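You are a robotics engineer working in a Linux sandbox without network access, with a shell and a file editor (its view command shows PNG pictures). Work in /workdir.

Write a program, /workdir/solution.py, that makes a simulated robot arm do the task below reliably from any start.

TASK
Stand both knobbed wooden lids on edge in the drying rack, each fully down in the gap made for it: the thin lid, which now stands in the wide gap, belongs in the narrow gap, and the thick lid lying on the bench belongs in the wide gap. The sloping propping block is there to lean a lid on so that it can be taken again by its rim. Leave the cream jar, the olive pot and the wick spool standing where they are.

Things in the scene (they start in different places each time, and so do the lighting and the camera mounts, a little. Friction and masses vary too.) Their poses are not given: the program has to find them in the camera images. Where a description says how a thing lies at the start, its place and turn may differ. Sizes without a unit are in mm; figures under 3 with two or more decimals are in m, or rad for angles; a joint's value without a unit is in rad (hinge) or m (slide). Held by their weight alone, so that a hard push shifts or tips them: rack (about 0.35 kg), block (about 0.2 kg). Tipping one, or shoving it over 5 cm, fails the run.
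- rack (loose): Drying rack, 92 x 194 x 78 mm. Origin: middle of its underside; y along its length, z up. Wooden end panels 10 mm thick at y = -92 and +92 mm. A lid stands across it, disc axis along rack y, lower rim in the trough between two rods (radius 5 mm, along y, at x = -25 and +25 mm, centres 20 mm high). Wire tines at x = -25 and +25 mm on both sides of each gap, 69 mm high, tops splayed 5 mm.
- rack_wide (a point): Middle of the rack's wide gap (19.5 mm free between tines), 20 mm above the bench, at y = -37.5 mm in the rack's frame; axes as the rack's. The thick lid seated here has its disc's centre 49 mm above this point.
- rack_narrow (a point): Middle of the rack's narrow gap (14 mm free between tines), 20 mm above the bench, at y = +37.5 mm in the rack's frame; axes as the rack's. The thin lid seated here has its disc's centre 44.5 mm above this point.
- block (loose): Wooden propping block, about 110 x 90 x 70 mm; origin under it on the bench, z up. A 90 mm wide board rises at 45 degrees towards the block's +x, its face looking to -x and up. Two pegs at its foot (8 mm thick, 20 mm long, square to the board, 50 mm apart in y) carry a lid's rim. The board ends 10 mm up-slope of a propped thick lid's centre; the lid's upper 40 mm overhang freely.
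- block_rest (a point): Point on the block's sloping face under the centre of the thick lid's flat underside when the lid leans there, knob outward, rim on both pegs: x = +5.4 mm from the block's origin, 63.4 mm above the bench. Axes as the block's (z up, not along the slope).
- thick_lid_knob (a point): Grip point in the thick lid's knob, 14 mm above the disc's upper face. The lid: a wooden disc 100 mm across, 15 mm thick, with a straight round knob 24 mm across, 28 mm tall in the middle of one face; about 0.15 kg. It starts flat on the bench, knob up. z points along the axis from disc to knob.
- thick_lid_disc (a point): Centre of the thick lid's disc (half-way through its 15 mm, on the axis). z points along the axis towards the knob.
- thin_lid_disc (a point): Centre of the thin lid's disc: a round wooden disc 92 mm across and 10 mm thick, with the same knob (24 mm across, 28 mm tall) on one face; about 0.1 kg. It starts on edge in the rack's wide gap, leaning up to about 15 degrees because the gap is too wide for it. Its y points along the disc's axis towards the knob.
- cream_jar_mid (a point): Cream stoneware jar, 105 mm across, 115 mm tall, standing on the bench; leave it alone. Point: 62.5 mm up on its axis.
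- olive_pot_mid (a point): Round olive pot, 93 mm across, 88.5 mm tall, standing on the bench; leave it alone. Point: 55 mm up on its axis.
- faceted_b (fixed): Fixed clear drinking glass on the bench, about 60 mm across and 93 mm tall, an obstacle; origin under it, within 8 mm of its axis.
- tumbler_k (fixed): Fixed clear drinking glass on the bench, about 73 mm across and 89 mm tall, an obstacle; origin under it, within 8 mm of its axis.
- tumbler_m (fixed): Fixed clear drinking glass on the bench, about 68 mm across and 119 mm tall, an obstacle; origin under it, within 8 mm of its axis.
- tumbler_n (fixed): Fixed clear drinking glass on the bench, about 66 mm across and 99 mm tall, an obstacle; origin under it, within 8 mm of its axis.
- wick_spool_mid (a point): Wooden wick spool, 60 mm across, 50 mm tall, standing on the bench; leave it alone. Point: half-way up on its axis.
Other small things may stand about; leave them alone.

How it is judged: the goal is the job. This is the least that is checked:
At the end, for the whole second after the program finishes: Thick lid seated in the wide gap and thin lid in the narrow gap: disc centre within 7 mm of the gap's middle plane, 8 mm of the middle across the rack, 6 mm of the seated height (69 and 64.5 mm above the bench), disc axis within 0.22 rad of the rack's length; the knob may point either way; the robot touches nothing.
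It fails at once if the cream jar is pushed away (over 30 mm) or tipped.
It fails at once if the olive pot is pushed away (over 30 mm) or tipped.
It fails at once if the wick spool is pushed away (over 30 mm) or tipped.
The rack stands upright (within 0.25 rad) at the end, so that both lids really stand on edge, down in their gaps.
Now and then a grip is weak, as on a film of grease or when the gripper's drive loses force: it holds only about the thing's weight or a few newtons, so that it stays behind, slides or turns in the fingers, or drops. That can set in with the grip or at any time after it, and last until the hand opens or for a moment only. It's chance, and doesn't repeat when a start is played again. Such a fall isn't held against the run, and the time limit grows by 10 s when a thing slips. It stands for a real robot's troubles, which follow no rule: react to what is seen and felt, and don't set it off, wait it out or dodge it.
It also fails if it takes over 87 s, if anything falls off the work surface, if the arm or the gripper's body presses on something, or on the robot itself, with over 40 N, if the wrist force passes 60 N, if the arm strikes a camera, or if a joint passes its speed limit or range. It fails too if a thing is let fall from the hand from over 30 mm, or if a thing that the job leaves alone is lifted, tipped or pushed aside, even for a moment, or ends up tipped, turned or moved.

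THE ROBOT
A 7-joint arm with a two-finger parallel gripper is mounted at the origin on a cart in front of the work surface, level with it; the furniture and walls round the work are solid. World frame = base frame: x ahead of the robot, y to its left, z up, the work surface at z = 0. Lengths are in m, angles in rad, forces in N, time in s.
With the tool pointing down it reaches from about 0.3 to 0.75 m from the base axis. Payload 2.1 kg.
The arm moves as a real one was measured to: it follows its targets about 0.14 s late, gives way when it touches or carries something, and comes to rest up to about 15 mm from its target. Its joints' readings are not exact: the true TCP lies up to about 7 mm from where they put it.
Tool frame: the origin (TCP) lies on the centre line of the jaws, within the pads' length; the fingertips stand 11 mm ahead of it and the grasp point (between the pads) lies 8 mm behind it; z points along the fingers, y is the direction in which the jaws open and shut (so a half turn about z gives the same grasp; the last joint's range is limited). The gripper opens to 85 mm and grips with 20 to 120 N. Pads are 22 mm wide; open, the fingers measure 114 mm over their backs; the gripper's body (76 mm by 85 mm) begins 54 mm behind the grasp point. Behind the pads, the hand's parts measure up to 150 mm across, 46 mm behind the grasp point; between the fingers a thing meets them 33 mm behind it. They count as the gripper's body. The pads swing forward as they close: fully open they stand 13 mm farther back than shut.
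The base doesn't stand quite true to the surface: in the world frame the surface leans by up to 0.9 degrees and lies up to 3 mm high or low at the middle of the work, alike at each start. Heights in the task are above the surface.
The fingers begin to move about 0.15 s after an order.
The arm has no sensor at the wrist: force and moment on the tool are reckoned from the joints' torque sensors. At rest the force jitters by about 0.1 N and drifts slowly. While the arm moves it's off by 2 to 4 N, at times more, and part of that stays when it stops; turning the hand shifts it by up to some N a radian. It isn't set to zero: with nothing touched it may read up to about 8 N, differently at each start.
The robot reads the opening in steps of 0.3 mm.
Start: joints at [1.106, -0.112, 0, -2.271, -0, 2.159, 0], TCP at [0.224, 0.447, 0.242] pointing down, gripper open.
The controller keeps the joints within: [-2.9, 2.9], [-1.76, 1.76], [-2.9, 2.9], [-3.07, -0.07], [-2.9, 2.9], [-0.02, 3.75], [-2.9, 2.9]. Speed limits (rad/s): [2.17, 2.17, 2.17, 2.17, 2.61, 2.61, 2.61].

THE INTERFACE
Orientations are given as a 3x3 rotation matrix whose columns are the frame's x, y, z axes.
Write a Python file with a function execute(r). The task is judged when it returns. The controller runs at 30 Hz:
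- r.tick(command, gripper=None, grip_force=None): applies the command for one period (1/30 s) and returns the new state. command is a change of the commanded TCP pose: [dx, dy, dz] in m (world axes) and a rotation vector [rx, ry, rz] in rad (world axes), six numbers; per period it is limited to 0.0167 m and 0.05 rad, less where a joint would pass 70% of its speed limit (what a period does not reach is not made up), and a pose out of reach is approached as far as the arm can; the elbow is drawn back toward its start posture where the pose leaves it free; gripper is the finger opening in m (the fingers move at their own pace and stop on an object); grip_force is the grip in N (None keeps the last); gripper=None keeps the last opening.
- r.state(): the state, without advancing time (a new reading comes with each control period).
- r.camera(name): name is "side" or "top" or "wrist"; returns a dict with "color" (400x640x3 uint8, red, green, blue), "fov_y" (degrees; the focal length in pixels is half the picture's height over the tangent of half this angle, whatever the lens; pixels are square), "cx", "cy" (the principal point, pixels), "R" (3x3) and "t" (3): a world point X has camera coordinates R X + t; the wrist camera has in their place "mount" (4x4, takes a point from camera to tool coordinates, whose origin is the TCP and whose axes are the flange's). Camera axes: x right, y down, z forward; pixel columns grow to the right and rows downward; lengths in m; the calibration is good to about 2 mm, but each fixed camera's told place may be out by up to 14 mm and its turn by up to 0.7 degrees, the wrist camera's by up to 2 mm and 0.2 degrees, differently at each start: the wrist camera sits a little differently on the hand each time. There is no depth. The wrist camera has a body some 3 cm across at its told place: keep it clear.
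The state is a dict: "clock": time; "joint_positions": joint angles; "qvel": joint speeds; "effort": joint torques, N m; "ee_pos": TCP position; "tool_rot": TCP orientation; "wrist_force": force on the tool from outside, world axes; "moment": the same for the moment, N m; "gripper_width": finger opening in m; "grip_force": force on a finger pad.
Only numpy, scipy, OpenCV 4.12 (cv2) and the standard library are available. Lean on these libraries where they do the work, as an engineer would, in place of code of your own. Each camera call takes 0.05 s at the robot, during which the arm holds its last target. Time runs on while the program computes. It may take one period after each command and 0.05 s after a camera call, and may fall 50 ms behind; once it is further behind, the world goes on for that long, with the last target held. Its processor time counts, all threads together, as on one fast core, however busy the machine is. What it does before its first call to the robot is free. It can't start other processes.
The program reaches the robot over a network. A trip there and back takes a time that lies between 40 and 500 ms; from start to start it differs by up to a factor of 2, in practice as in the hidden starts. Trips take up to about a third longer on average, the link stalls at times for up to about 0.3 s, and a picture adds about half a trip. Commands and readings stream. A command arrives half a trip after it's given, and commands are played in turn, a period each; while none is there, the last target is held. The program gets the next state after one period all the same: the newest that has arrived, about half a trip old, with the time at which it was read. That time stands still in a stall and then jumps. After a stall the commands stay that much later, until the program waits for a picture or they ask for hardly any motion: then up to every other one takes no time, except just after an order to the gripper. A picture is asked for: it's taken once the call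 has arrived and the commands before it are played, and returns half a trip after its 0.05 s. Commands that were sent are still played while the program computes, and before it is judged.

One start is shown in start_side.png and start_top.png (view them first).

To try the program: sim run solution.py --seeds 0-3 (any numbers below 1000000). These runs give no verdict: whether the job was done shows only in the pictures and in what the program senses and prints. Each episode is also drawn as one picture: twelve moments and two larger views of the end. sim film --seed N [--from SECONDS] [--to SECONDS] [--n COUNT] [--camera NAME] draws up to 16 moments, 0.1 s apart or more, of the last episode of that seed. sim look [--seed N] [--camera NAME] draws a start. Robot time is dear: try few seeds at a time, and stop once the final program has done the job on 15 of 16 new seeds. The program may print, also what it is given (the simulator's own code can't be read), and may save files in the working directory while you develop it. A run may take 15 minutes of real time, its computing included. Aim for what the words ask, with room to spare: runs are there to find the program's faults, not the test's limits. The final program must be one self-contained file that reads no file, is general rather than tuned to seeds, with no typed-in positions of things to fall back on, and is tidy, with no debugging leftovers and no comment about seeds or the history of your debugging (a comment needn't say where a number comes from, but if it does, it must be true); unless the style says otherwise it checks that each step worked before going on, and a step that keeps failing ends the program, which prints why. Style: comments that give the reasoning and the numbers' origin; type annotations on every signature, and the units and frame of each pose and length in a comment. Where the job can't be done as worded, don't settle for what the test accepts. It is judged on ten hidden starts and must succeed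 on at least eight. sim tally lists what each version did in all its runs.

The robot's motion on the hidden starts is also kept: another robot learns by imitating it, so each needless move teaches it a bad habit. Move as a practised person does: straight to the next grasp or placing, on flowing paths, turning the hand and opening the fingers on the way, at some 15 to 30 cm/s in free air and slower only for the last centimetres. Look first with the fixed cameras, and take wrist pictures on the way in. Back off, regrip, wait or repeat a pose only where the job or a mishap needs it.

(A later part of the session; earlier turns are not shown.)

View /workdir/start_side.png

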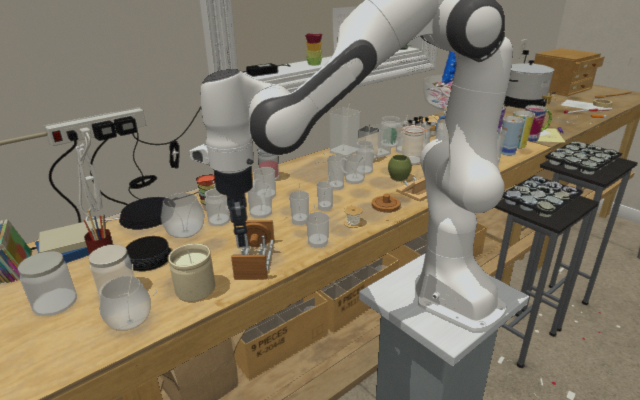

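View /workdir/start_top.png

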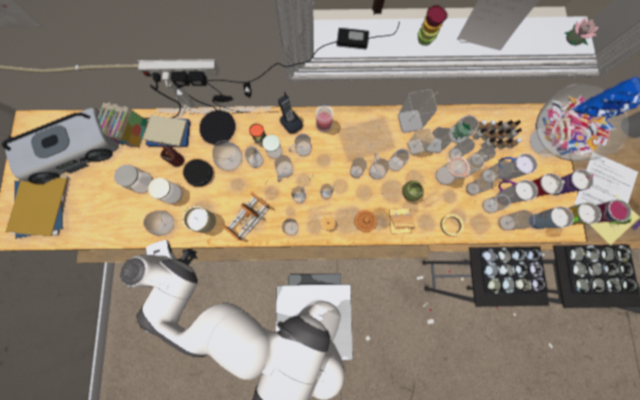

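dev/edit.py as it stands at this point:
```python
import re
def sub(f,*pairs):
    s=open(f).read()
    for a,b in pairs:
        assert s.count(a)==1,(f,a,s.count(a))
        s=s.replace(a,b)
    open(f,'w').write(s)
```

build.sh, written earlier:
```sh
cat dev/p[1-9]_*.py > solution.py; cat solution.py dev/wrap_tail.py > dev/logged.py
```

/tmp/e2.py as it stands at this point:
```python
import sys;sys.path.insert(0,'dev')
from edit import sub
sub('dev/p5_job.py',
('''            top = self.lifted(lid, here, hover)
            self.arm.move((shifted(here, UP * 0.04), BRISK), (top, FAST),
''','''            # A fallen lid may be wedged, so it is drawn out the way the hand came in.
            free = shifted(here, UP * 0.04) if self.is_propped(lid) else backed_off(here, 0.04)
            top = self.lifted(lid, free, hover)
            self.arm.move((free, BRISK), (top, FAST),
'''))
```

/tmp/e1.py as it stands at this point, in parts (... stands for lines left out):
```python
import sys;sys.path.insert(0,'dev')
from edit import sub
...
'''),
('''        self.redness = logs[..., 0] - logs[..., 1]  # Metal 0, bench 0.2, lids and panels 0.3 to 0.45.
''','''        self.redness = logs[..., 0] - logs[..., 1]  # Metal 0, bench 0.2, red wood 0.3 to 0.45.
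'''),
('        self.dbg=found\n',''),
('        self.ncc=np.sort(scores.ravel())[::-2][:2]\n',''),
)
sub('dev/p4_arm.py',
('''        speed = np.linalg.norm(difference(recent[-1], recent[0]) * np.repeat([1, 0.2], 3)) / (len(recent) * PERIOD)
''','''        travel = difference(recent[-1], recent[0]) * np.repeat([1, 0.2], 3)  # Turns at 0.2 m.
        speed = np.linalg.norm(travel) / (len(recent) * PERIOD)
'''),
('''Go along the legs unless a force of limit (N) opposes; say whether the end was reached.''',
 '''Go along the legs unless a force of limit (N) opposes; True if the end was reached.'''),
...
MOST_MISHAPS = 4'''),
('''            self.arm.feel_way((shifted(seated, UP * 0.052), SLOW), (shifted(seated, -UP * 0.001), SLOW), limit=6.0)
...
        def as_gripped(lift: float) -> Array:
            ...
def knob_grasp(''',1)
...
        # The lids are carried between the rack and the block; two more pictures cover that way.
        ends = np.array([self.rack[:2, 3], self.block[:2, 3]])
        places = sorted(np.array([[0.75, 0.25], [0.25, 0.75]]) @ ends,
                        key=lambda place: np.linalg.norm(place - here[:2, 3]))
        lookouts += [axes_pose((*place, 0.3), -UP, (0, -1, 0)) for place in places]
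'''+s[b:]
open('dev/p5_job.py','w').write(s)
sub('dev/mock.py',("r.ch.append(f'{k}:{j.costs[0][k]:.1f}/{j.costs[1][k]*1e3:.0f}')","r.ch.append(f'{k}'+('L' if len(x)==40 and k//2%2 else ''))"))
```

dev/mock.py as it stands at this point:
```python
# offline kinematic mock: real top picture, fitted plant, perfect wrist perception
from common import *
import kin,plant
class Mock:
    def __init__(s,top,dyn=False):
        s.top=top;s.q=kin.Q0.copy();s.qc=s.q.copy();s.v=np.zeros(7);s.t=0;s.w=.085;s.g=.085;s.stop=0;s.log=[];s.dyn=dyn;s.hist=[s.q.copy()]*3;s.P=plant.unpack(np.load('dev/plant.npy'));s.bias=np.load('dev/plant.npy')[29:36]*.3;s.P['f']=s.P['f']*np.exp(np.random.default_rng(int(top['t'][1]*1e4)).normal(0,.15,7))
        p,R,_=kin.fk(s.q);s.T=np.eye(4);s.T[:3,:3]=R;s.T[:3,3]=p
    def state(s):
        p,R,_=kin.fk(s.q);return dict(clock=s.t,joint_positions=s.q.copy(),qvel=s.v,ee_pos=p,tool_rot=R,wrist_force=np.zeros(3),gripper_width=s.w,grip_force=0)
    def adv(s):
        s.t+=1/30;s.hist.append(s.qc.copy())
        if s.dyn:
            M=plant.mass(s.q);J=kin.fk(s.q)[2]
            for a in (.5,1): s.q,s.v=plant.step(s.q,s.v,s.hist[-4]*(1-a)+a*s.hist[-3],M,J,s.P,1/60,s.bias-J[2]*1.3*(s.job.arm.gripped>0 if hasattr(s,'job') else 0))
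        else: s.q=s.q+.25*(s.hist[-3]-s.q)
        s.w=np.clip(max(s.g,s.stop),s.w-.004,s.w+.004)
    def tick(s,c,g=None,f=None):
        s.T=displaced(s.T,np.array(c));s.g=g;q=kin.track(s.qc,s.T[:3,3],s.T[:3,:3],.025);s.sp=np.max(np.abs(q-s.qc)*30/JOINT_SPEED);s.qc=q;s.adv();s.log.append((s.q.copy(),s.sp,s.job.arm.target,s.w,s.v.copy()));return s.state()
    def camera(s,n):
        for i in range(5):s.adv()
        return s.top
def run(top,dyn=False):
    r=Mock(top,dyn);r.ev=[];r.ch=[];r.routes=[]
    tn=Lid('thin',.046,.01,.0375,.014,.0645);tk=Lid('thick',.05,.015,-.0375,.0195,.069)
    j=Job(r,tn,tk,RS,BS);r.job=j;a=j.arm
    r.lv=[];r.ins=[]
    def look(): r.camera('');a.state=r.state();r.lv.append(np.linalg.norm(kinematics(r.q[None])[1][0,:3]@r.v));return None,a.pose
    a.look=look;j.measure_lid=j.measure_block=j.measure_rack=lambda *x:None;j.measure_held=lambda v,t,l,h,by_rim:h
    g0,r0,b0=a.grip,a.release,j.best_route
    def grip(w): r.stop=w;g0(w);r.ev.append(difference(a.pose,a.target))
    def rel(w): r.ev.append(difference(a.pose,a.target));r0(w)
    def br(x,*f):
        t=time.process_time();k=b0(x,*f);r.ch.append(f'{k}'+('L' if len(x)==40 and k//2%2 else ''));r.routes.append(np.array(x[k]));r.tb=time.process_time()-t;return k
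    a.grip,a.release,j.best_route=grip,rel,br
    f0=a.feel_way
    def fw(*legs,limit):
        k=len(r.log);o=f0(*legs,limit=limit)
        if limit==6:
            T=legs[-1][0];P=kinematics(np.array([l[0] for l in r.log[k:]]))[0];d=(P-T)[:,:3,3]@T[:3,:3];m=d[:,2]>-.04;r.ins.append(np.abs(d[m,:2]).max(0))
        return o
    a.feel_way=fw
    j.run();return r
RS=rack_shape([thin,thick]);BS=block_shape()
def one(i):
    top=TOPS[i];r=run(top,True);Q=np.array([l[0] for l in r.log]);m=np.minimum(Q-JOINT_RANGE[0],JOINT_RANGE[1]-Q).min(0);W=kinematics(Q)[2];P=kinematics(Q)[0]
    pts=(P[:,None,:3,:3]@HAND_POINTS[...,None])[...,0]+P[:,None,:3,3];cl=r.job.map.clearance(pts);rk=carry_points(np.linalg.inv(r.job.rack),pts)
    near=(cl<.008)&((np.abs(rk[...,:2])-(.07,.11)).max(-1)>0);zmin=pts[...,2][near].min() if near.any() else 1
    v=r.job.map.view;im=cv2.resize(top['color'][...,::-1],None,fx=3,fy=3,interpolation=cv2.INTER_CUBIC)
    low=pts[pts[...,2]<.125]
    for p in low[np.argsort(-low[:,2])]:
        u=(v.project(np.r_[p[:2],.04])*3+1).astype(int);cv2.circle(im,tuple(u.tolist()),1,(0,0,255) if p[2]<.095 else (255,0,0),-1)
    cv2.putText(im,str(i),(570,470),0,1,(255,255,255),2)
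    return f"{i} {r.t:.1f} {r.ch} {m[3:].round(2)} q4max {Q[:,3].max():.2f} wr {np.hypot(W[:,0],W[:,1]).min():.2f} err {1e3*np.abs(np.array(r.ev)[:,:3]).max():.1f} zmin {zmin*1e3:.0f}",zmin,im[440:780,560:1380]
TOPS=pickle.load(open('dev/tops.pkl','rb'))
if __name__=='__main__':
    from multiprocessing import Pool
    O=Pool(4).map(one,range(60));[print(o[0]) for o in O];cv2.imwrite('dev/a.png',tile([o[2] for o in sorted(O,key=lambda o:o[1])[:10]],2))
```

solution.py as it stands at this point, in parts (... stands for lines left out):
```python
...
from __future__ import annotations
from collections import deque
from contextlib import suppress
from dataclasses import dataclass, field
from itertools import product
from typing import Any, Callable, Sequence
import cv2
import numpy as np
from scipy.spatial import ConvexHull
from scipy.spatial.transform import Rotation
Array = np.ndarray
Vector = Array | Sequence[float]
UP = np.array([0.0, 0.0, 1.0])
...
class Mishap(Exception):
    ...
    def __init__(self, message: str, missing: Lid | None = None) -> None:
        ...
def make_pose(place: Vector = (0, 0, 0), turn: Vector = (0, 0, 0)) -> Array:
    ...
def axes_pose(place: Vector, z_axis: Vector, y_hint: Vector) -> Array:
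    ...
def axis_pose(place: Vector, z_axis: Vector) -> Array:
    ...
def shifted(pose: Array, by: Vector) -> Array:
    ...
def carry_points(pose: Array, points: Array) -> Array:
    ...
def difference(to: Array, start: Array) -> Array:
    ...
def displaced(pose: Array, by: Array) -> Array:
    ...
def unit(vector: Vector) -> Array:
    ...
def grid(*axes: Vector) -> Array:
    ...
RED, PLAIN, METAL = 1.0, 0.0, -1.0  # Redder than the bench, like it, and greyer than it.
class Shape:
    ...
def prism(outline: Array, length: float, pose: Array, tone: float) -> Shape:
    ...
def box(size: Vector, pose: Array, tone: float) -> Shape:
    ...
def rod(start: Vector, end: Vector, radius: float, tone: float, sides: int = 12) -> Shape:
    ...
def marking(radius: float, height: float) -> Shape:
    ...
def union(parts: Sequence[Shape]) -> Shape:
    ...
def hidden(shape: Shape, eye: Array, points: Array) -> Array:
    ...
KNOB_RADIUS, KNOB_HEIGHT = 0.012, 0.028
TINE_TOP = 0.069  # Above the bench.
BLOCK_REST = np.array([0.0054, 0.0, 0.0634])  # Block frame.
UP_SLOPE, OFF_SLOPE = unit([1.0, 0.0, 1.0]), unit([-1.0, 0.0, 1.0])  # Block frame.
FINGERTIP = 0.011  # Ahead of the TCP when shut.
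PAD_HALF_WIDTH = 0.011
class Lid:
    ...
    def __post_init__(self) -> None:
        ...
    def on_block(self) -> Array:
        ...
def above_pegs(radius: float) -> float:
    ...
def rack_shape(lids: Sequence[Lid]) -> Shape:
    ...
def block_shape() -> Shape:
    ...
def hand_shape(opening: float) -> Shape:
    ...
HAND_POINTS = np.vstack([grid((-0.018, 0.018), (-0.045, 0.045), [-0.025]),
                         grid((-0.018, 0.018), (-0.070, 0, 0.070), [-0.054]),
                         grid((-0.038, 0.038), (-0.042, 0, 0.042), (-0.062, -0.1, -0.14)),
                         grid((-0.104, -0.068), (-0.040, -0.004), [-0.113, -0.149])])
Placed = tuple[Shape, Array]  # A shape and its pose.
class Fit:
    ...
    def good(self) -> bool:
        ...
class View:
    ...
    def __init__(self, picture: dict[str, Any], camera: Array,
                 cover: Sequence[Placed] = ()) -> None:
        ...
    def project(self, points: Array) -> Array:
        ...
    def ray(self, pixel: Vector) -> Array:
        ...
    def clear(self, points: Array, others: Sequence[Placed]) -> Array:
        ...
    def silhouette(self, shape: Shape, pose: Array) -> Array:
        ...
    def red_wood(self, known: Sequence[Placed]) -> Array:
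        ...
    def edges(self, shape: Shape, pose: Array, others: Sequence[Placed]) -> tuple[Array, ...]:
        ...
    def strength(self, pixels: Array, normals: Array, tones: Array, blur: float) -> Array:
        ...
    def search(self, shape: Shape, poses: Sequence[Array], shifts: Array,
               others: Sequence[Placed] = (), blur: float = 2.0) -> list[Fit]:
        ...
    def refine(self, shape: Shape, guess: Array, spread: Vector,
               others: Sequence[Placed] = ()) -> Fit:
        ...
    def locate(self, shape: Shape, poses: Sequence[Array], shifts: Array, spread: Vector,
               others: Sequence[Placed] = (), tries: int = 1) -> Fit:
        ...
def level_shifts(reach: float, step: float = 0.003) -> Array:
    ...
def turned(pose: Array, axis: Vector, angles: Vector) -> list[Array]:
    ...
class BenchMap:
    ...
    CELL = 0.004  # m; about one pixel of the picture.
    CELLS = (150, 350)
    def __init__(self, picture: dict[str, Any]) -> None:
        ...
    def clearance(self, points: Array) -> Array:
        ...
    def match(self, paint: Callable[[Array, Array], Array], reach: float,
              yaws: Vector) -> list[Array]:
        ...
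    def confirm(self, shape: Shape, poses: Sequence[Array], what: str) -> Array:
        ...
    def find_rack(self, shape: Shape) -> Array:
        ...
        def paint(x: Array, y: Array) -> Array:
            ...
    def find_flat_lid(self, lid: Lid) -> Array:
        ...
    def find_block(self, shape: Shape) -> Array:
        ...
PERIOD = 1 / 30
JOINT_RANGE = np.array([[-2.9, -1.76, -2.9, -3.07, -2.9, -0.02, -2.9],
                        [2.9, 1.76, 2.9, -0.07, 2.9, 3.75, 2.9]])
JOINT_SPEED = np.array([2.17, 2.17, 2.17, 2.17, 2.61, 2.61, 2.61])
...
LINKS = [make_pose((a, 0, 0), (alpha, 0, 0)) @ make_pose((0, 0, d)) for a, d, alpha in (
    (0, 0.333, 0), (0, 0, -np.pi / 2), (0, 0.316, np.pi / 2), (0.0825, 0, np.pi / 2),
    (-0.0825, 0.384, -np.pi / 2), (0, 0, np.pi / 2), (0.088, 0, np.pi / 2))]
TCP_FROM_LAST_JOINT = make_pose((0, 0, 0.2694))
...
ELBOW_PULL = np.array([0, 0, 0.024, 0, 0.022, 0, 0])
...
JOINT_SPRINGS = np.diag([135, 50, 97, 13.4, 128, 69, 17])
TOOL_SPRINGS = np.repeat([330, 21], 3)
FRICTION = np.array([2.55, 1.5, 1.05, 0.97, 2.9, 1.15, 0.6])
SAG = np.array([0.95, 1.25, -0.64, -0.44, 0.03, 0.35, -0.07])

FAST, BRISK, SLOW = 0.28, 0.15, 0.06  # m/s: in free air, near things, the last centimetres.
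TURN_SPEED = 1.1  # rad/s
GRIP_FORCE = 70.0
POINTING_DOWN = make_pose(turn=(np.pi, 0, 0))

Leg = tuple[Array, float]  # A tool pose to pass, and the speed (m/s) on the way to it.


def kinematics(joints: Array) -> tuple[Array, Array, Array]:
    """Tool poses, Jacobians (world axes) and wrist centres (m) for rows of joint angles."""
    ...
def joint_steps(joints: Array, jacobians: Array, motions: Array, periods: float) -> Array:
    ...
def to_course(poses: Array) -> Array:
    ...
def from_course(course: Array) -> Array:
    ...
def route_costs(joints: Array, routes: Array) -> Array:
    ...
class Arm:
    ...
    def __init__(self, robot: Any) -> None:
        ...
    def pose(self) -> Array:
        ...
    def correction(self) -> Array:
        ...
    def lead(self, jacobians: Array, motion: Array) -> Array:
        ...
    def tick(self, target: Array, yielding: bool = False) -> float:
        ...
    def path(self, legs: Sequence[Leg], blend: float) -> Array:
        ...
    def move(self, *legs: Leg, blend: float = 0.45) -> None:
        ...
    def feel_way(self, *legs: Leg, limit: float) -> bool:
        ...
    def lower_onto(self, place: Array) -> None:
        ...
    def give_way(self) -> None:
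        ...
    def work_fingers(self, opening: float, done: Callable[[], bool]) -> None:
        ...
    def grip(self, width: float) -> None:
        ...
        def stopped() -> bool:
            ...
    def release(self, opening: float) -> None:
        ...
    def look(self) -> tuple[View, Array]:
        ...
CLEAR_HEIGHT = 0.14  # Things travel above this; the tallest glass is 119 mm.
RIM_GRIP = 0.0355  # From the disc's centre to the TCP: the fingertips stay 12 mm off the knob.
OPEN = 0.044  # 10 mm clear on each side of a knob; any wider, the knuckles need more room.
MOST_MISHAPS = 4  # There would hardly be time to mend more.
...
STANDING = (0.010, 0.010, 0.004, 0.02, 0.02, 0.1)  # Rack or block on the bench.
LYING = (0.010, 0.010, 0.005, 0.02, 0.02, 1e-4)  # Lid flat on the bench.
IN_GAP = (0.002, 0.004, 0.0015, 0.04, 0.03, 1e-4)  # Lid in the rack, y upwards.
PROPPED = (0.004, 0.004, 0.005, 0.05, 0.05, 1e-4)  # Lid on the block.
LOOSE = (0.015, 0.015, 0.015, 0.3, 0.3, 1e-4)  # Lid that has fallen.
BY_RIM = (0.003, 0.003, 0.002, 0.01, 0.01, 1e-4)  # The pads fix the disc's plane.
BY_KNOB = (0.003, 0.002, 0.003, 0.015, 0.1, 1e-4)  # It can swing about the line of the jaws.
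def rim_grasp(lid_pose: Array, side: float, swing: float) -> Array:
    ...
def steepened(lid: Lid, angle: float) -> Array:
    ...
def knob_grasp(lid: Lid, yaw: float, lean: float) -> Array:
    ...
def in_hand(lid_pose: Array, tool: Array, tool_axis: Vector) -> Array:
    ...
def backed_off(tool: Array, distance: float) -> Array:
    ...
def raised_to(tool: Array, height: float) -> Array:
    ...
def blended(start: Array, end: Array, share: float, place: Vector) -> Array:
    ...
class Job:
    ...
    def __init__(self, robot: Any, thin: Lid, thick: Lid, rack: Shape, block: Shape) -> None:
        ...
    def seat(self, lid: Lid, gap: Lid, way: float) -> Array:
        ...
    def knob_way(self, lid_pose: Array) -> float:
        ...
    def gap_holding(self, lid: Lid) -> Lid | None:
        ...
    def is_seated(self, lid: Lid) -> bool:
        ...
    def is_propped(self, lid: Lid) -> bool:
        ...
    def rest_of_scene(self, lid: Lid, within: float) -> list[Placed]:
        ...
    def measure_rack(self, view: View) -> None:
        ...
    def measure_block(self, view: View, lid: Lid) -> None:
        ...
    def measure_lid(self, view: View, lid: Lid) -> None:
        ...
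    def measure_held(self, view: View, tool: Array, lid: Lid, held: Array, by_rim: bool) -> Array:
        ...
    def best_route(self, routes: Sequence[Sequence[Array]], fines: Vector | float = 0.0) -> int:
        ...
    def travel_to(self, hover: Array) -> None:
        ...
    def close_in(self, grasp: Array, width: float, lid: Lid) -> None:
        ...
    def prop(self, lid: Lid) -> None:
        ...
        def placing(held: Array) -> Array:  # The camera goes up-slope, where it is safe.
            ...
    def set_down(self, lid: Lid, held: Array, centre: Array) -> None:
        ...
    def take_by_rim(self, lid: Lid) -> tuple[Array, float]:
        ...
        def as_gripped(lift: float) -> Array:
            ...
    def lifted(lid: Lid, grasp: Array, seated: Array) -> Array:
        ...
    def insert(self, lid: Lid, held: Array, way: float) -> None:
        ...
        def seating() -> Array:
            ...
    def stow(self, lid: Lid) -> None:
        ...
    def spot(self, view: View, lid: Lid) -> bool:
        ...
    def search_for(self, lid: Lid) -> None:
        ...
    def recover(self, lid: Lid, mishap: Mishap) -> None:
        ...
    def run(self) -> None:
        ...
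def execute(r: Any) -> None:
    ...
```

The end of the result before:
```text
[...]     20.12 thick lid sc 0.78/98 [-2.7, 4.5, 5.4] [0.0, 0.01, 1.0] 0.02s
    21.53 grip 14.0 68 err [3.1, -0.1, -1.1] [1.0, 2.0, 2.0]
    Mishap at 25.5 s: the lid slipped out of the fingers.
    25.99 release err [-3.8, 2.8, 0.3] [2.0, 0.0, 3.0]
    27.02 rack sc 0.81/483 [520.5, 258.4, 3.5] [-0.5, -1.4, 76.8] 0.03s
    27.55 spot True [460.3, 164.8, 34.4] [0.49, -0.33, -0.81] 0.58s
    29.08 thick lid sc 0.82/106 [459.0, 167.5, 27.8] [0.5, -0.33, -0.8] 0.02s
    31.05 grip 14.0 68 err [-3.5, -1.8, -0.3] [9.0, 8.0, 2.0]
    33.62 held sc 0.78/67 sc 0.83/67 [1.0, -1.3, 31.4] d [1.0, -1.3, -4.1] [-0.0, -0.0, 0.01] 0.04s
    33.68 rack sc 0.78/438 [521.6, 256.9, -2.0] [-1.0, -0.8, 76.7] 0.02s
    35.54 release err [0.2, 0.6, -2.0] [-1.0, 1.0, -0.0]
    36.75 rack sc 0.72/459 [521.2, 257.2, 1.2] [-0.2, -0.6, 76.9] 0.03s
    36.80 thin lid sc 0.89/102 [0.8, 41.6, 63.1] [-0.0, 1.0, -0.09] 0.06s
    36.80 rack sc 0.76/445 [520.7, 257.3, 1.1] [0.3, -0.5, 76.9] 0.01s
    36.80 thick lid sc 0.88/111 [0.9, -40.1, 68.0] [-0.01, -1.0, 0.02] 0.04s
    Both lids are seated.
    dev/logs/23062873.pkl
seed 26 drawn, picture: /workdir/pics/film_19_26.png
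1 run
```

```bash
cd /workdir && sed -n '/--- job/,$p' solution.py
```

```bash
cd /workdir && cat > dev/lint.py <<'E'
import ast,re,collections
s=open('solution.py').read();t=ast.parse(s)
for n in ast.walk(t):
    if isinstance(n,ast.FunctionDef):
        if n.returns is None or any(a.annotation is None and a.arg!='self' for a in n.args.args+([n.args.vararg] if n.args.vararg else [])): print('annot',n.name)
        if not ast.get_docstring(n): print('nodoc',n.name,n.lineno)
        st={x.id for x in ast.walk(n) if isinstance(x,ast.Name) and isinstance(x.ctx,ast.Store)}|{a.arg for a in n.args.args};ld={x.id for x in ast.walk(n) if isinstance(x,ast.Name) and isinstance(x.ctx,ast.Load)}
        if st-ld-{'_','self'}: print('unused',n.name,st-ld)
c=collections.Counter(re.findall(r'\w+',s))
names=[n.name for n in ast.walk(t) if isinstance(n,(ast.FunctionDef,ast.ClassDef))]+[x.id for n in t.body if isinstance(n,ast.Assign) for x in ast.walk(n) if isinstance(x,ast.Name)]+[a.name for n in t.body if isinstance(n,(ast.Import,ast.ImportFrom)) for a in n.names]+[n.attr for n in ast.walk(t) if isinstance(n,ast.Attribute) and isinstance(n.ctx,ast.Store)]
print('once',{n for n in names if c[n]<2});print([i+1 for i,l in enumerate(s.split('\n')) if len(l)>100 or l!=l.rstrip()],len(s.split('\n')),re.findall('seed|dbg|debug',s))
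E
python3 dev/lint.py
```

```text
# --------------------------------------------------------------------------------------- job

CLEAR_HEIGHT = 0.14  # Things travel above this; the tallest glass is 119 mm.
RIM_GRIP = 0.0355  # From the disc's centre to the TCP: the fingertips stay 12 mm off the knob.
OPEN = 0.044  # 10 mm clear on each side of a knob; any wider, the knuckles need more room.
MOST_MISHAPS = 4  # There would hardly be time to mend more.

# Expected errors (m, rad) of a guess along and about a thing's own axes, for View.refine.
STANDING = (0.010, 0.010, 0.004, 0.02, 0.02, 0.1)  # Rack or block on the bench.
LYING = (0.010, 0.010, 0.005, 0.02, 0.02, 1e-4)  # Lid flat on the bench.
IN_GAP = (0.002, 0.004, 0.0015, 0.04, 0.03, 1e-4)  # Lid in the rack, y upwards.
PROPPED = (0.004, 0.004, 0.005, 0.05, 0.05, 1e-4)  # Lid on the block.
LOOSE = (0.015, 0.015, 0.015, 0.3, 0.3, 1e-4)  # Lid that has fallen.
BY_RIM = (0.003, 0.003, 0.002, 0.01, 0.01, 1e-4)  # The pads fix the disc's plane.
BY_KNOB = (0.003, 0.002, 0.003, 0.015, 0.1, 1e-4)  # It can swing about the line of the jaws.


def rim_grasp(lid_pose: Array, side: float, swing: float) -> Array:
    """Tool pose with a pad on each face of the disc, near its highest point.

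    side (+-1) says which way round the hand is, swing (rad) how far round the rim it is moved.
    """
    upright = axes_pose(lid_pose[:3, 3], lid_pose[:3, 2], UP) @ make_pose(turn=UP * swing)
    return upright @ axes_pose((0, RIM_GRIP, 0), (0, -1, 0), UP * side)


def steepened(lid: Lid, angle: float) -> Array:
    """A leaning lid's pose when it is raised by an angle (rad) about its lowest point."""
    upright = axes_pose(lid.pose[:3, 3], lid.pose[:3, 2], UP)
    knob_up = np.sign(upright[2, 2])
    foot = make_pose((0, -lid.radius, -knob_up * lid.thickness / 2))
    return upright @ foot @ make_pose(turn=(knob_up * angle, 0, 0)) @ np.linalg.inv(foot)


def knob_grasp(lid: Lid, yaw: float, lean: float) -> Array:
    """Tool pose on the knob, leaning (rad) to the camera's side, with the jaws' yaw (rad)."""
    face = axes_pose(lid.pose[:3, 3], lid.pose[:3, 2], (-np.sin(yaw), np.cos(yaw), 0))
    # The tool's line meets the knob's axis 18 mm up; the pads' corners stay 4 mm off the disc.
    tips = (0.014 - PAD_HALF_WIDTH * np.sin(lean)) / np.cos(lean)
    return (face @ make_pose(UP * (lid.thickness / 2 + 0.018), (0, -lean, 0)) @ POINTING_DOWN
            @ make_pose(UP * (tips - FINGERTIP)))


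def in_hand(lid_pose: Array, tool: Array, tool_axis: Vector) -> Array:
    """The lid's pose in the tool frame, spun so that its y axis lies along a tool axis."""
    held = np.linalg.inv(tool) @ lid_pose
    return axes_pose(held[:3, 3], held[:3, 2], tool_axis)


def backed_off(tool: Array, distance: float) -> Array:
    """The tool pose drawn back along the fingers (m)."""
    return tool @ make_pose(-UP * distance)


def raised_to(tool: Array, height: float) -> Array:
    """The tool pose lifted straight up to a height (m), if it is lower."""
    return shifted(tool, UP * max(height - tool[2, 3], 0))


def blended(start: Array, end: Array, share: float, place: Vector) -> Array:
    """A tool pose at the place (m) that has made a share of the turn from start to end."""
    first, last = to_course(np.array([start, end]))
    return from_course(np.append(place, (first + share * (last - first))[3:])[None])[0]


class Job:
    """What is known of the scene, and the steps that change it."""

    def __init__(self, robot: Any, thin: Lid, thick: Lid, rack: Shape, block: Shape) -> None:
        """Find everything roughly with the top camera."""
        self.lids, self.rack_shape, self.block_shape = (thin, thick), rack, block
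        self.map = BenchMap(robot.camera("top"))
        self.arm = Arm(robot)
        self.block = self.map.find_block(block)
        thick.pose = self.map.find_flat_lid(thick)
        self.rack = self.map.find_rack(rack)
        # The rack's ends look alike from afar; the wide gap is the one with the thin lid in it.
        thin.pose = self.map.confirm(thin.shape, [self.seat(thin, gap, way) for gap, way
                                                  in product(self.lids, (-1, 1))], thin.name)
        if self.gap_holding(thin) is not thick:
            self.rack = self.rack @ make_pose(turn=UP * np.pi)
        self.layout_is_rough = True
        self.last_grasp = self.arm.target

    # Where things are and belong.

    def seat(self, lid: Lid, gap: Lid, way: float) -> Array:
        """The lid's pose upright in the gap made for the lid `gap`, knob to rack y * way."""
        return self.rack @ axes_pose((0, gap.gap_y, lid.seat_z), (0, way, 0), UP)

    def knob_way(self, lid_pose: Array) -> float:
        """+1 if the knob points along the rack's y axis, -1 if against it."""
        return float(np.sign(lid_pose[:3, 2] @ self.rack[:3, 1]))

    def gap_holding(self, lid: Lid) -> Lid | None:
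        """The lid in whose gap this one stands, if it stands in a gap."""
        local = np.linalg.inv(self.rack) @ lid.pose
        for gap in self.lids:
            off = np.abs(local[:3, 3] - (0, gap.gap_y, lid.seat_z))
            if np.all(off < 0.013) and abs(local[1, 2]) > np.cos(0.45):
                return gap
        return None

    def is_seated(self, lid: Lid) -> bool:
        """Whether the lid is fully down in its own gap.

        There the rods and tines hold it to about 4 mm and 0.15 rad. Caught on a tine it would
        be 30 mm higher, and beside the gap at least 16 mm off, so the limits lie in between.
        """
        local = np.linalg.inv(self.rack) @ lid.pose
        off = np.abs(local[:3, 3] - (0, lid.gap_y, lid.seat_z))
        return bool(np.all(off < (0.007, 0.008, 0.006)) and abs(local[1, 2]) > np.cos(0.22))

    def is_propped(self, lid: Lid) -> bool:
        """Whether the lid leans on the block."""
        return bool(np.linalg.norm((self.block @ lid.on_block() - lid.pose)[:3, 3]) < 0.015)

    def rest_of_scene(self, lid: Lid, within: float) -> list[Placed]:
        """The rack, the block and the other lid, if within a distance (m) of this one."""
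        things = [(self.rack_shape, self.rack), (self.block_shape, self.block),
                  *((other.shape, other.pose) for other in self.lids if other is not lid)]
        return [(shape, pose) for shape, pose in things
                if np.linalg.norm((pose - lid.pose)[:2, 3]) < within]

    # Measuring with the wrist camera.

    def measure_rack(self, view: View) -> None:
        """Update the rack's pose. The first time, this also shows the top camera's error."""
        lids = [(lid.shape, lid.pose) for lid in self.lids]
        if self.layout_is_rough:  # The top camera's calibration is worth up to 30 mm here.
            fit = view.locate(self.rack_shape, turned(self.rack, UP, (-0.06, 0, 0.06)),
                              level_shifts(0.036), STANDING, tries=2)
        else:
            fit = view.locate(self.rack_shape, [self.rack], level_shifts(0.009), STANDING, lids)
            if not fit.good:  # A falling lid may have knocked it.
                fit = view.locate(self.rack_shape, turned(self.rack, UP, np.arange(-4, 5) * 0.06),
                                  level_shifts(0.036), STANDING, tries=3)
        if not fit.good:
            raise Mishap("the wrist camera does not show the rack")
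        if self.layout_is_rough:
            error = (fit.pose - self.rack)[:3, 3]
            self.block = shifted(self.block, error)
            self.map.corner += error[:2]
            for lid in self.lids:
                lid.pose = shifted(lid.pose, error)
            self.layout_is_rough = False
        else:
            for lid in filter(self.gap_holding, self.lids):
                lid.pose = fit.pose @ np.linalg.inv(self.rack) @ lid.pose
        self.rack = fit.pose

    def measure_block(self, view: View, lid: Lid) -> None:
        """Update the block's pose from a picture in which the lid may cover part of it."""
        level = axes_pose((*self.block[:2, 3], 0), UP, self.block[:3, 1])
        fit = view.locate(self.block_shape, turned(level, UP, np.arange(-3, 4) * 0.05),
                          level_shifts(0.021), STANDING, [(lid.shape, lid.pose)], tries=3)
        if fit.good:
            self.block = fit.pose
        else:  # That is good to some 5 mm, which the pegs can take up.
            print("The wrist camera does not show the block; going by its earlier place.")

    def measure_lid(self, view: View, lid: Lid) -> None:
        """Update the pose of a lid that lies or stands about where it is thought to."""
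        gap = self.gap_holding(lid)
        if gap:
            self.measure_rack(view)
            # In a gap a lid leans either way about a line 25 mm below its centre.
            pivot = make_pose((0, -0.025, 0))
            # The tines bear on it at two heights some 32 mm apart.
            leans = np.linspace(-1, 1, 7) * (gap.gap_width - lid.thickness) / 0.032
            poses = [pose @ np.linalg.inv(pivot) for way in (-1, 1) for pose in
                     turned(self.seat(lid, gap, way) @ pivot, (1, 0, 0), leans)]
            shifts, spread = np.outer((-0.001, 0, 0.001), self.rack[:3, 1]), IN_GAP
        elif lid.pose[2, 2] > 0.99 and lid.pose[2, 3] < lid.thickness + 0.005:
            poses = [make_pose((*lid.pose[:2, 3], lid.thickness / 2))]
            shifts, spread = level_shifts(0.024), LYING
        else:
            steps = np.arange(-3, 4) * 0.003
            poses, shifts = [lid.pose], grid(steps, steps, steps)
            spread = PROPPED if self.is_propped(lid) else LOOSE
        fit = view.locate(lid.shape, poses, shifts, spread, self.rest_of_scene(lid, 0.2), tries=2)
        if not fit.good:
            raise Mishap(f"the {lid.name} is not where it was expected", lid)
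        lid.pose = fit.pose

    def measure_held(self, view: View, tool: Array, lid: Lid, held: Array, by_rim: bool) -> Array:
        """The held lid's pose in the tool frame, since it may have slid or swung in the fingers."""
        if by_rim:
            poses, across, along = [tool @ held], np.arange(-12, 13), np.arange(-5, 13)
        else:
            poses = [swung @ held for swung in turned(tool, (0, 1, 0), np.arange(-7, 8) * 0.12)]
            across, along = np.arange(-3, 4), np.arange(-2, 8)
        shifts = 0.002 * grid(across, (-1, 0, 1), along) @ tool[:3, :3].T
        spread = BY_RIM if by_rim else BY_KNOB
        fit = view.locate(lid.shape, poses, shifts, spread, tries=2)
        # Seen nearly edge-on, many poses match about as well; a slip must match clearly better.
        steps = np.arange(-3, 4) * 0.001
        unmoved = view.locate(lid.shape, [tool @ held], grid(steps, steps, steps), spread)
        if unmoved.score > fit.score - 0.05:
            fit = unmoved
        lid.pose = fit.pose if fit.good else tool @ held
        held = in_hand(lid.pose, tool, -UP if by_rim else (0, 1, 0))
        if by_rim and fit.good:  # The pads centre the disc, so what remains is the camera's error.
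            self.arm.camera_error += held[1, 3]
        return held

    # Choosing and travelling.

    def best_route(self, routes: Sequence[Sequence[Array]], fines: Vector | float = 0.0) -> int:
        """Index of the list of tool poses that is easiest on the arm and clearest of obstacles."""
        routes = np.array(routes)
        points = HAND_POINTS @ routes[..., :3, :3].swapaxes(2, 3) + routes[..., None, :3, 3]
        heights = points[..., 2]
        # Each obstacle as the level distance of the points from it, and its height with a margin.
        obstacles = [(self.map.clearance(points), CLEAR_HEIGHT)]
        strikes = heights < 0.015
        for pose, half_size, top, load in ((self.rack, (0.046, 0.097), 0.078, 0.045),
                                           (self.block, (0.055, 0.045), 0.065, 0.010)):
            local = carry_points(np.linalg.inv(pose), points)
            outside = (np.abs(local[..., :2]) - half_size).max(-1)
            obstacles.append((outside, top + load))
            strikes |= (outside < 0) & (heights < top)
        # Coming within 25 mm of one counts the more, the farther below its top the hand is.
        # The spool has the bench's colour and isn't on the map, so it may be anywhere.
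        depths = [np.clip(1 - away / 0.025, 0, 1) * (top - heights) for away, top in obstacles]
        intrusion = np.max([*depths, 0.5 * (0.06 - heights)], 0).clip(0).max(2).sum(1)
        costs = route_costs(self.arm.joints, routes) + fines
        costs += 250 * intrusion + 100 * strikes.any((1, 2))
        if costs.min() > 50:  # Ordinary routes cost 5 to 25.
            raise Mishap("the hand has no clear way to the lid")
        return int(costs.argmin())

    def travel_to(self, hover: Array) -> None:
        """Take the empty hand to a tool pose, over whatever stands between."""
        here, height = self.arm.target, CLEAR_HEIGHT + 0.025
        legs = [(hover, FAST)]
        if np.linalg.norm((hover - here)[:2, 3]) > 0.08:
            legs[:0] = [(raised_to(pose, height), FAST) for pose in (here, hover)
                        if pose[2, 3] < height - 0.005]
        self.arm.move(*legs)

    def close_in(self, grasp: Array, width: float, lid: Lid) -> None:
        """Go in along the fingers to the tool pose, and grip something of that width (m)."""
        if not self.arm.feel_way((backed_off(grasp, 0.035), BRISK), (backed_off(grasp, 0.012), 0.1),
                                 (grasp, SLOW), limit=10.0):
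            raise Mishap(f"the fingers struck something on the way to the {lid.name}")
        self.last_grasp = grasp
        self.arm.grip(width)

    # The steps.

    def prop(self, lid: Lid) -> None:
        """Take a flat-lying lid by its knob and lean it on the block."""
        def placing(held: Array) -> Array:  # The camera goes up-slope, where it is safe.
            return self.block @ lid.on_block() @ np.linalg.inv(held)

        # A grasp that leans one way halves the lean needed the other way at the block, where
        # the arm is near the end of its reach and the glasses stand close.
        options = list(product(np.arange(-9, 9) * np.pi / 9, (0.2, 0.35, 0.5, 0.62)))
        grasps = [knob_grasp(lid, *option) for option in options]
        places = [placing(in_hand(lid.pose, grasp, (0, 1, 0))) for grasp in grasps]
        height = CLEAR_HEIGHT + 0.06  # The tilted rim hangs 60 mm below the TCP.
        routes = [(backed_off(grasp, 0.035), grasp, raised_to(place, height), place)
                  for grasp, place in zip(grasps, places)]
        option = options[self.best_route(routes)]
        self.arm.opening = OPEN
        self.travel_to(raised_to(shifted(knob_grasp(lid, *option), UP * 0.07), CLEAR_HEIGHT + 0.02))
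        self.measure_lid(self.arm.look()[0], lid)
        grasp = knob_grasp(lid, *option)
        self.close_in(grasp, 2 * KNOB_RADIUS, lid)
        held = in_hand(lid.pose, grasp, (0, 1, 0))

        # The lid hides what is under it, so the block is measured from 15 cm to one side. The
        # hand has by then tilted only so far (0.2 rad) that the camera looks straight down.
        aside = np.copysign(0.15, self.block[:3, 1] @ (grasp - self.block)[:3, 3])
        pointing = (np.sin(0.2), 0, -np.cos(0.2))
        lookout = self.block @ axes_pose((-0.01, aside, height), pointing, (0, 1, 0))
        self.arm.move((shifted(grasp, UP * 0.04), BRISK),
                      (blended(grasp, lookout, 0.25, (*grasp[:2, 3], height - 0.02)), FAST),
                      (lookout, FAST), blend=0.55)
        view, tool = self.arm.look()
        planned, held = held, self.measure_held(view, tool, lid, held, by_rim=False)
        if held[:3, 2] @ planned[:3, 2] < np.cos(0.3):
            self.set_down(lid, held, (grasp @ planned)[:3, 3])
            raise Mishap(f"the {lid.name} swung in the fingers")
        self.measure_block(view, lid)

        # Lowered plumb, the lid meets the board and the pegs together.
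        place = placing(held)
        self.arm.move((raised_to(place, height - 0.01), FAST), (shifted(place, UP * 0.04), FAST))
        self.arm.lower_onto(place)
        lid.pose = self.block @ lid.on_block()
        self.arm.release(OPEN)

    def set_down(self, lid: Lid, held: Array, centre: Array) -> None:
        """Lay a lid held by its knob (pose in the tool frame) flat at a world point (m)."""
        flat = axes_pose(centre, UP, self.arm.target[:3, 1])
        place = flat @ np.linalg.inv(held)
        self.arm.move((raised_to(place, CLEAR_HEIGHT + 0.05), FAST),
                      (shifted(place, UP * 0.04), FAST))
        self.arm.lower_onto(place)
        lid.pose = flat
        self.arm.release(OPEN)

    def take_by_rim(self, lid: Lid) -> tuple[Array, float]:
        """Grip a standing or leaning lid by its rim.

        Returns its pose in the tool frame, and which way (+-1, rack y) its knob is to point.
        """
        gap = self.gap_holding(lid)

        def as_gripped(lift: float) -> Array:
            # In a gap the closing jaws stand the lid upright, which leaves it play both ways.
            return self.seat(lid, gap, self.knob_way(lid.pose)) if gap else steepened(lid, lift)

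        # If something tall stands behind a leaning lid, the hand can come in more steeply; the
        # lower pad then lifts the rim as it closes. That raises the knuckles by some 25 mm.
        options = list(product((-1, 1), [0], [0], [self.knob_way(lid.pose)]) if gap else
                       product((-1, 1), (-0.4, -0.2, 0, 0.2, 0.4), (0, 0.2), (-1, 1)))
        routes, fines = [], []
        for side, swing, lift, way in options:
            grasp = rim_grasp(as_gripped(lift), side, swing)
            held = in_hand(as_gripped(lift), grasp, -UP)
            seated = self.seat(lid, lid, way) @ np.linalg.inv(held)
            routes.append((backed_off(grasp, 0.055), grasp, self.lifted(lid, grasp, seated),
                           shifted(seated, UP * 0.1)))
            # A swing brings the fingers nearer to the block's board, a lift nearer to the rim.
            fines.append(2 * abs(swing) + 30 * lift)
        side, swing, lift, way = options[self.best_route(routes, fines)]

        grasp = rim_grasp(as_gripped(lift), side, swing)
        # In the wide gap the thin lid's rim leans up to 25 mm from the middle, and a lift of
        # 0.2 rad leaves a rim 20 mm from the middle of the jaws.
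        self.arm.opening = 0.07 if gap or lift else OPEN
        if self.is_propped(lid) and np.linalg.norm((self.arm.target - lid.pose)[:3, 3]) < 0.05:
            # Straight from the knob: back off it, then swing round over the top of the rim.
            off_knob, hover = backed_off(self.arm.target, 0.04), backed_off(grasp, 0.055)
            over = lid.pose[:3, 3] + self.block[:3, :3] @ (0.065 * UP_SLOPE + 0.06 * OFF_SLOPE)
            self.arm.move((off_knob, BRISK), (blended(off_knob, hover, 0.55, over), FAST),
                          (hover, FAST))
        else:
            self.travel_to(backed_off(grasp, 0.085))
        self.measure_lid(self.arm.look()[0], lid)
        grasp = rim_grasp(as_gripped(lift), side, swing)
        self.close_in(grasp, lid.thickness, lid)
        return in_hand(as_gripped(lift), grasp, -UP), self.knob_way(lid.pose) if gap else way

    @staticmethod
    def lifted(lid: Lid, grasp: Array, seated: Array) -> Array:
        """Tool pose above a rim grasp, where the hanging lid clears everything on the bench."""
        return blended(grasp, seated, 0.25, (*grasp[:2, 3], CLEAR_HEIGHT + RIM_GRIP + lid.radius))

    def insert(self, lid: Lid, held: Array, way: float) -> None:
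        """Carry a lid held by its rim to its gap, stand it there and let go."""
        def seating() -> Array:
            return self.seat(lid, lid, way) @ np.linalg.inv(held)

        here = self.arm.target
        hover = shifted(seating(), UP * 0.065)  # The rim is then 20 mm above the tines.
        if self.gap_holding(lid):
            self.arm.move((shifted(here, UP * 0.07), BRISK), (hover, BRISK))
        else:
            # A fallen lid may be wedged, so it is drawn out the way the hand came in.
            free = shifted(here, UP * 0.04) if self.is_propped(lid) else backed_off(here, 0.04)
            top = self.lifted(lid, free, hover)
            self.arm.move((free, BRISK), (top, FAST),
                          (raised_to(hover, top[2, 3] + 0.01), FAST), (hover, BRISK), blend=0.55)
        for _ in range(3):
            view, tool = self.arm.look()
            held = self.measure_held(view, tool, lid, held, by_rim=True)
            with suppress(Mishap):  # If the lid hides the rack, its earlier place has to do.
                self.measure_rack(view)
            seated = seating()
            self.arm.feel_way((shifted(seated, UP * 0.052), SLOW),
                              (shifted(seated, -UP * 0.001), SLOW), limit=6.0)
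            # Stopped by a tine's top, the lid would be some 40 mm high.
            if (self.arm.pose - seated)[2, 3] < 0.022:
                break
            print(f"The {lid.name} caught on the tines.")
            self.arm.move((shifted(seated, UP * 0.07), BRISK))
        else:
            raise Mishap(f"the {lid.name} does not go into its gap")
        lid.pose = self.seat(lid, lid, way)
        self.arm.release(OPEN)
        self.arm.move((shifted(self.arm.target, UP * 0.07), BRISK))
        view, _ = self.arm.look()
        for other in list(filter(self.is_seated, self.lids)):
            self.measure_lid(view, other)
            if not self.is_seated(other):
                raise Mishap(f"the {other.name} is not seated", other)

    def stow(self, lid: Lid) -> None:
        """Bring a lid to its gap from wherever it is."""
        if lid.pose[2, 2] > 0.85:  # Too flat to get a finger under its rim.
            self.prop(lid)
        self.insert(lid, *self.take_by_rim(lid))

    # Recovering.

    def spot(self, view: View, lid: Lid) -> bool:
        """Look for a lid that may lie anyhow; if it is found, update its pose."""
        things = self.rest_of_scene(lid, np.inf)
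        red = view.red_wood(things)
        count, labels, stats, middles = cv2.connectedComponentsWithStats(red)
        # Axes spread evenly over the sphere, some 20 degrees apart.
        rises = np.linspace(-1, 1, 100)
        turns = np.arange(100) * np.pi * (3 - np.sqrt(5))
        axes = np.column_stack([np.sqrt(1 - rises ** 2) * np.cos(turns),
                                np.sqrt(1 - rises ** 2) * np.sin(turns), rises])
        for label in sorted(range(1, count), key=lambda i: -stats[i, cv2.CC_STAT_AREA])[:3]:
            ray = view.ray(middles[label])
            on_bench = view.eye - ray * view.eye[2] / min(ray[2], -0.01)
            if np.linalg.norm(on_bench) > 0.8 or stats[label, cv2.CC_STAT_AREA] < 400:
                continue  # Out of reach, or too few pixels for a lid.
            # Its centre is on that ray: on the bench, or on something up to a glass's height.
            centres = on_bench + np.outer(np.array((0.01, 0.03, 0.05, 0.07, 0.1)) / ray[2], ray)
            shifts = (centres[:, None] - centres[2] + level_shifts(0.02, 0.005)).reshape(-1, 3)
            poses = [axis_pose(centres[2], axis) for axis in axes]
            best, best_rank = None, 15.0  # Some 25 points' worth of clear edges.
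            for find in view.search(lid.shape, poses, shifts, blur=3.0)[:10]:
                for pose in turned(find.pose, (1, 0, 0), (0, np.pi)):  # Knob on either side.
                    pose = view.refine(lid.grooved, pose, LOOSE, things).pose
                    fit = view.refine(lid.grooved, pose, LOOSE, things)
                    # The best pose matches the most edges, and also accounts for the red patch.
                    share = np.mean(view.silhouette(lid.shape, fit.pose)[labels == label])
                    rank = (fit.score - 0.35) * fit.count * share ** 3
                    if rank > best_rank:
                        best, best_rank = fit, rank
            if best and best.good:
                lid.pose = best.pose
                return True
        return False

    def search_for(self, lid: Lid) -> None:
        """Rise and look for the lid, first where the hand is and then along the bench."""
        self.arm.opening = 0.085  # Wide open, the fingers hide least.
        here = self.arm.target
        legs = [(backed_off(here, 0.04), BRISK)] if here[2, 3] < CLEAR_HEIGHT else []
        # From 0.26 m up, a picture spans 0.7 m along the tool's y but only 0.3 m across it.
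        lookouts = [axes_pose((*here[:2, 3], 0.26), -UP, here[:3, 1])]
        # The lids are carried between the rack and the block; two more pictures cover that way.
        ends = np.array([self.rack[:2, 3], self.block[:2, 3]])
        places = sorted(np.array([[0.75, 0.25], [0.25, 0.75]]) @ ends,
                        key=lambda place: np.linalg.norm(place - here[:2, 3]))
        lookouts += [axes_pose((*place, 0.3), -UP, (0, -1, 0)) for place in places]
        for lookout in lookouts:
            self.arm.move(*legs, (lookout, FAST))
            legs = []
            view, _ = self.arm.look()
            if np.linalg.norm((self.rack - lookout)[:2, 3]) < 0.15:
                # In a gap it may blend with the panel behind it, so the gaps are tried first.
                taken = [self.gap_holding(other) for other in self.lids if other is not lid]
                for gap in (gap for gap in self.lids if gap not in taken):
                    lid.pose = self.seat(lid, gap, 1)
                    with suppress(Mishap):
                        self.measure_lid(view, lid)
                        return
            if self.spot(view, lid):
                return
        raise Mishap(f"the {lid.name} is nowhere to be seen")

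    def recover(self, lid: Lid, mishap: Mishap) -> None:
        """Let go of whatever the fingers have caught, and find the lid again if it has moved."""
        width = self.arm.state["gripper_width"]
        if self.arm.opening < width - 0.002:
            self.arm.release(width + 0.015)
        # A lid lost just above its grasp has most likely stayed behind; the next look tells.
        away = np.abs((self.arm.pose - self.last_grasp)[:3, 3])
        if mishap.missing or np.any(away > (0.015, 0.015, 0.08)):
            self.search_for(mishap.missing or lid)

    def run(self) -> None:
        """Seat both lids, the thin one first, since it starts in the thick one's gap."""
        mishaps = 0
        while waiting := [lid for lid in self.lids if not self.is_seated(lid)]:
            try:
                self.stow(waiting[0])
            except Mishap as mishap:
                mishaps += 1
                # With a lid still in the fingers, letting go could drop it.
                if self.arm.gripped or mishaps > MOST_MISHAPS:
                    raise
                print(f"Mishap at {self.arm.state['clock']:.1f} s: {mishap}.")
                self.recover(waiting[0], mishap)


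def execute(r: Any) -> None:
    """Do the job with the robot r, or print why it could not be done."""
    thin = Lid("thin lid", 0.046, 0.010, gap_y=0.0375, gap_width=0.014, seat_z=0.0645)
    thick = Lid("thick lid", 0.050, 0.015, gap_y=-0.0375, gap_width=0.0195, seat_z=0.069)
    try:
        Job(r, thin, thick, rack_shape([thin, thick]), block_shape()).run()
    except Mishap as mishap:
        print(f"Giving up: {mishap}.")
    else:
        print("Both lids are seated.")
```

```text
nodoc __post_init__ 204
nodoc __init__ 460
nodoc __init__ 663
nodoc paint 517
nodoc stopped 791
nodoc placing 1070
nodoc as_gripped 1128
nodoc seating 1171
once {'__post_init__', 'numpy', 'execute', 'annotations'}
[] 1313 []
```

```bash
cd /workdir && export OMP_NUM_THREADS=1 && cat > /tmp/e3.py <<'E'
import sys;sys.path.insert(0,'dev')
from edit import sub
sub('dev/p5_job.py',
('''        if self.is_propped(lid) and np.linalg.norm((self.arm.target - lid.pose)[:3, 3]) < 0.05:
''','''        tool = np.linalg.inv(lid.pose) @ self.arm.target  # Lid frame.
        if self.is_propped(lid) and np.linalg.norm(tool[:3, 3]) < 0.05 and tool[2, 2] < -0.7:
'''),
('''        # A grasp that leans one way halves the lean needed the other way at the block, where
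''','''        # A grasp that leans one way lessens the lean needed the other way at the block, where
'''),
('''        else:  # That is good to some 5 mm, which the pegs can take up.
''','''        else:  # The earlier place is good to some 5 mm, which the pegs can take up.
'''),
('''        if costs.min() > 50:  # Ordinary routes cost 5 to 25.''','''        if costs.min() > 50:  # The best of the ordinary routes costs up to about 25.'''),
('''best, best_rank = None, 15.0  # Some 25 points' worth of clear edges.''','''best, best_rank = None, 15.0  # As for some 25 edge points that all match clearly.'''),
('''        There the rods and tines hold it to about 4 mm and 0.15 rad. Caught on a tine it would
        be 30 mm higher, and beside the gap at least 16 mm off, so the limits lie in between.
''','''        The limits (m, rad) are the task's. A lid that is down between the tines is held well
        within them; caught on a tine or standing beside the gap it is off by 16 mm or more.
'''),
('''        """Find everything roughly with the top camera."""
''','''        """Find everything roughly with the top camera; rack and block are then world poses."""
'''),
('''        self.last_grasp = self.arm.target
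''','''        self.last_grasp = self.arm.target  # Tool pose at which the fingers last closed.
'''),
('''        """Carry a lid held by its rim to its gap, stand it there and let go."""
''','''        """Carry a lid held by its rim to its gap, stand it there, let go and check the rack.

        held is the lid's pose in the tool frame, way (+-1, rack y) where its knob is to point.
        """
'''),
('''        if self.gap_holding(lid):
            self.arm.move((shifted(here, UP * 0.07)''','''        if self.gap_holding(lid):  # From one gap to the next is a short hop.
            self.arm.move((shifted(here, UP * 0.07)'''),
('''        # Each obstacle as the level distance of the points from it, and its height with a margin.
''','''        # Each obstacle as the points' level distance (m) from it, and its height (m) with room
        # for what stands on it.
'''),
('''        """Index of the list of tool poses that is easiest on the arm and clearest of obstacles."""
''','''        """Index of the list of tool poses that is easiest on the arm and clearest of obstacles.

        The costs, and the fines added to them, are reckoned in rad of the joints' travel.
        """
'''),
)
E
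python3 /tmp/e3.py && sh dev/build.sh && python3 dev/lint.py | tail -2; cat > /tmp/m3.py <<'E'
import sys;sys.path.insert(0,'dev')
from mock import *
import mock
src=open('dev/mock.py').read().split("RS=rack_shape")[0].replace("j.measure_held=lambda v,t,l,h,by_rim:h","j.measure_held=SW(j);j.search_for=lambda l:print('search')")
def SW(j):
    n=[0]
    def f(v,t,l,h,by_rim):
        if not by_rim and not n[0]:
            n[0]=1;a=min(np.arange(-90,90)*.01,key=lambda a:-(t@make_pose(turn=(0,a,0))@h)[2,2]);print('swing',round(a,2));return make_pose(turn=(0,a,0))@h
        return h
    return f
exec(src)
for i in (0,7,12,30,45):
    r=run(TOPS[i],True);Q=np.array([l[0] for l in r.log]);print(i,round(r.t,1),np.minimum(Q-JOINT_RANGE[0],JOINT_RANGE[1]-Q).min().round(2),r.ch,np.abs(np.array(r.ev)[:,:3]).max().round(4))
E
python3 /tmp/m3.py; sed -n 178,200p solution.py; grep -n "fitted\|measured\|Measured" solution.py
```

```text
once {'numpy', 'execute', '__post_init__', 'annotations'}
[] 1321 []
swing 0.55
Mishap at 20.4 s: the thick swung in the fingers.
0 38.0 0.33 ['0', '37', '34', '21'] 0.0084
swing 0.4
Mishap at 15.9 s: the thick swung in the fingers.
7 34.0 0.28 ['1', '48', '32', '8'] 0.003
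swing 0.55
Mishap at 16.5 s: the thick swung in the fingers.
12 35.5 0.33 ['1', '57', '53', '12'] 0.005
swing 0.4
Mishap at 18.5 s: the thick swung in the fingers.
30 37.2 0.28 ['1', '12', '32', '25'] 0.0035
swing 0.54
Mishap at 15.9 s: the thick swung in the fingers.
45 33.8 0.31 ['0', '57', '32', '13'] 0.0033
    leaves = np.where(at_eye > 0, crossing, 1)
    return (np.maximum.reduceat(enters, firsts) < np.minimum.reduceat(leaves, firsts)).any(0)


# ------------------------------------------------------------------- the things and the hand
# Sizes are the task's, unless marked as measured; those were measured in wrist pictures.

KNOB_RADIUS, KNOB_HEIGHT = 0.012, 0.028
TINE_TOP = 0.069  # Above the bench.
BLOCK_REST = np.array([0.0054, 0.0, 0.0634])  # Block frame.
UP_SLOPE, OFF_SLOPE = unit([1.0, 0.0, 1.0]), unit([-1.0, 0.0, 1.0])  # Block frame.
FINGERTIP = 0.011  # Ahead of the TCP when shut.
PAD_HALF_WIDTH = 0.011


@dataclass(eq=False)
class Lid:
    """A lid and its gap. Its frame: origin in the disc's centre, z towards the knob."""
    name: str
    radius: float
    thickness: float
    gap_y: float  # Middle of its gap, rack frame.
    gap_width: float
3:The top camera gives a rough layout. Each grasp and placing is then measured with the wrist
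183:# Sizes are the task's, unless marked as measured; those were measured in wrist pictures.
206:        # The disc's edges are rounded, so it looks 0.4 mm smaller in radius (measured).
209:        # The knob's side has a dark groove (measured), which tells the two faces apart.
226:    """The rack, in its own frame. The outer rods and the tines' gauge and bend are measured."""
241:    """The block, in its own frame. Its base, post and board are measured."""
287:    """A fitted pose, the share of its visible edges that the picture shows, and their count."""
564:# The rest is fitted to logged motion, which it predicts to about 1 mm. In each period the
1093:        # The lid hides what is under it, so the block is measured from 15 cm to one side. The
```

```bash
cd /workdir && cat > /tmp/e4.py <<'E'
import sys;sys.path.insert(0,'dev')
from edit import sub
sub('dev/p4_arm.py',
('''# The rest is fitted to logged motion, which it predicts to about 1 mm. In each period the
# controller draws joints 3 and 5 back to zero by a share, as far as the pose leaves them free.
''','''# The next five are fitted to this arm's logged motion. In each period the controller draws
# joints 3 and 5 back to zero by a share, as far as the pose leaves them free.
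'''),
('GRIP_FORCE = 70.0\n','GRIP_FORCE = 70.0  # N; ample for 0.15 kg, also against turning between the pads.\n'))
E
python3 /tmp/e4.py && sh dev/build.sh && python3 dev/lint.py | tail -1 && md5sum solution.py && sim run solution.py --seeds 100-103
```

```text
[] 1321 []
a431d9ada09ec8ce2e27debf0ff4bf2c  solution.py
seed 100: ran (33.62 s, 0.42 s of it while the program computed)
  peaks (forces smoothed over 0.04 s; joint_speed as a share of its limit): {'wrist_N': 4.65, 'joint_speed': 0.62}
  printed:
    Both lids are seated.
seed 101: ran (33.37 s, 0.44 s of it while the program computed)
  peaks (forces smoothed over 0.04 s; joint_speed as a share of its limit): {'wrist_N': 4.86, 'joint_speed': 0.57}
  printed:
    Both lids are seated.
seed 102: ran (31.07 s, 0.38 s of it while the program computed)
  peaks (forces smoothed over 0.04 s; joint_speed as a share of its limit): {'wrist_N': 6.39, 'joint_speed': 0.55}
  printed:
    Both lids are seated.
seed 103: ran (32.88 s, 0.47 s of it while the program computed)
  peaks (forces smoothed over 0.04 s; joint_speed as a share of its limit): {'wrist_N': 7.08, 'joint_speed': 0.48}
  printed:
    Both lids are seated.
seed 100 drawn, picture: /workdir/pics/film_23_100.png
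seed 101 drawn, picture: /workdir/pics/film_23_101.png
seed 102 drawn, picture: /workdir/pics/film_23_102.png
seed 103 drawn, picture: /workdir/pics/film_23_103.png
4 run
```

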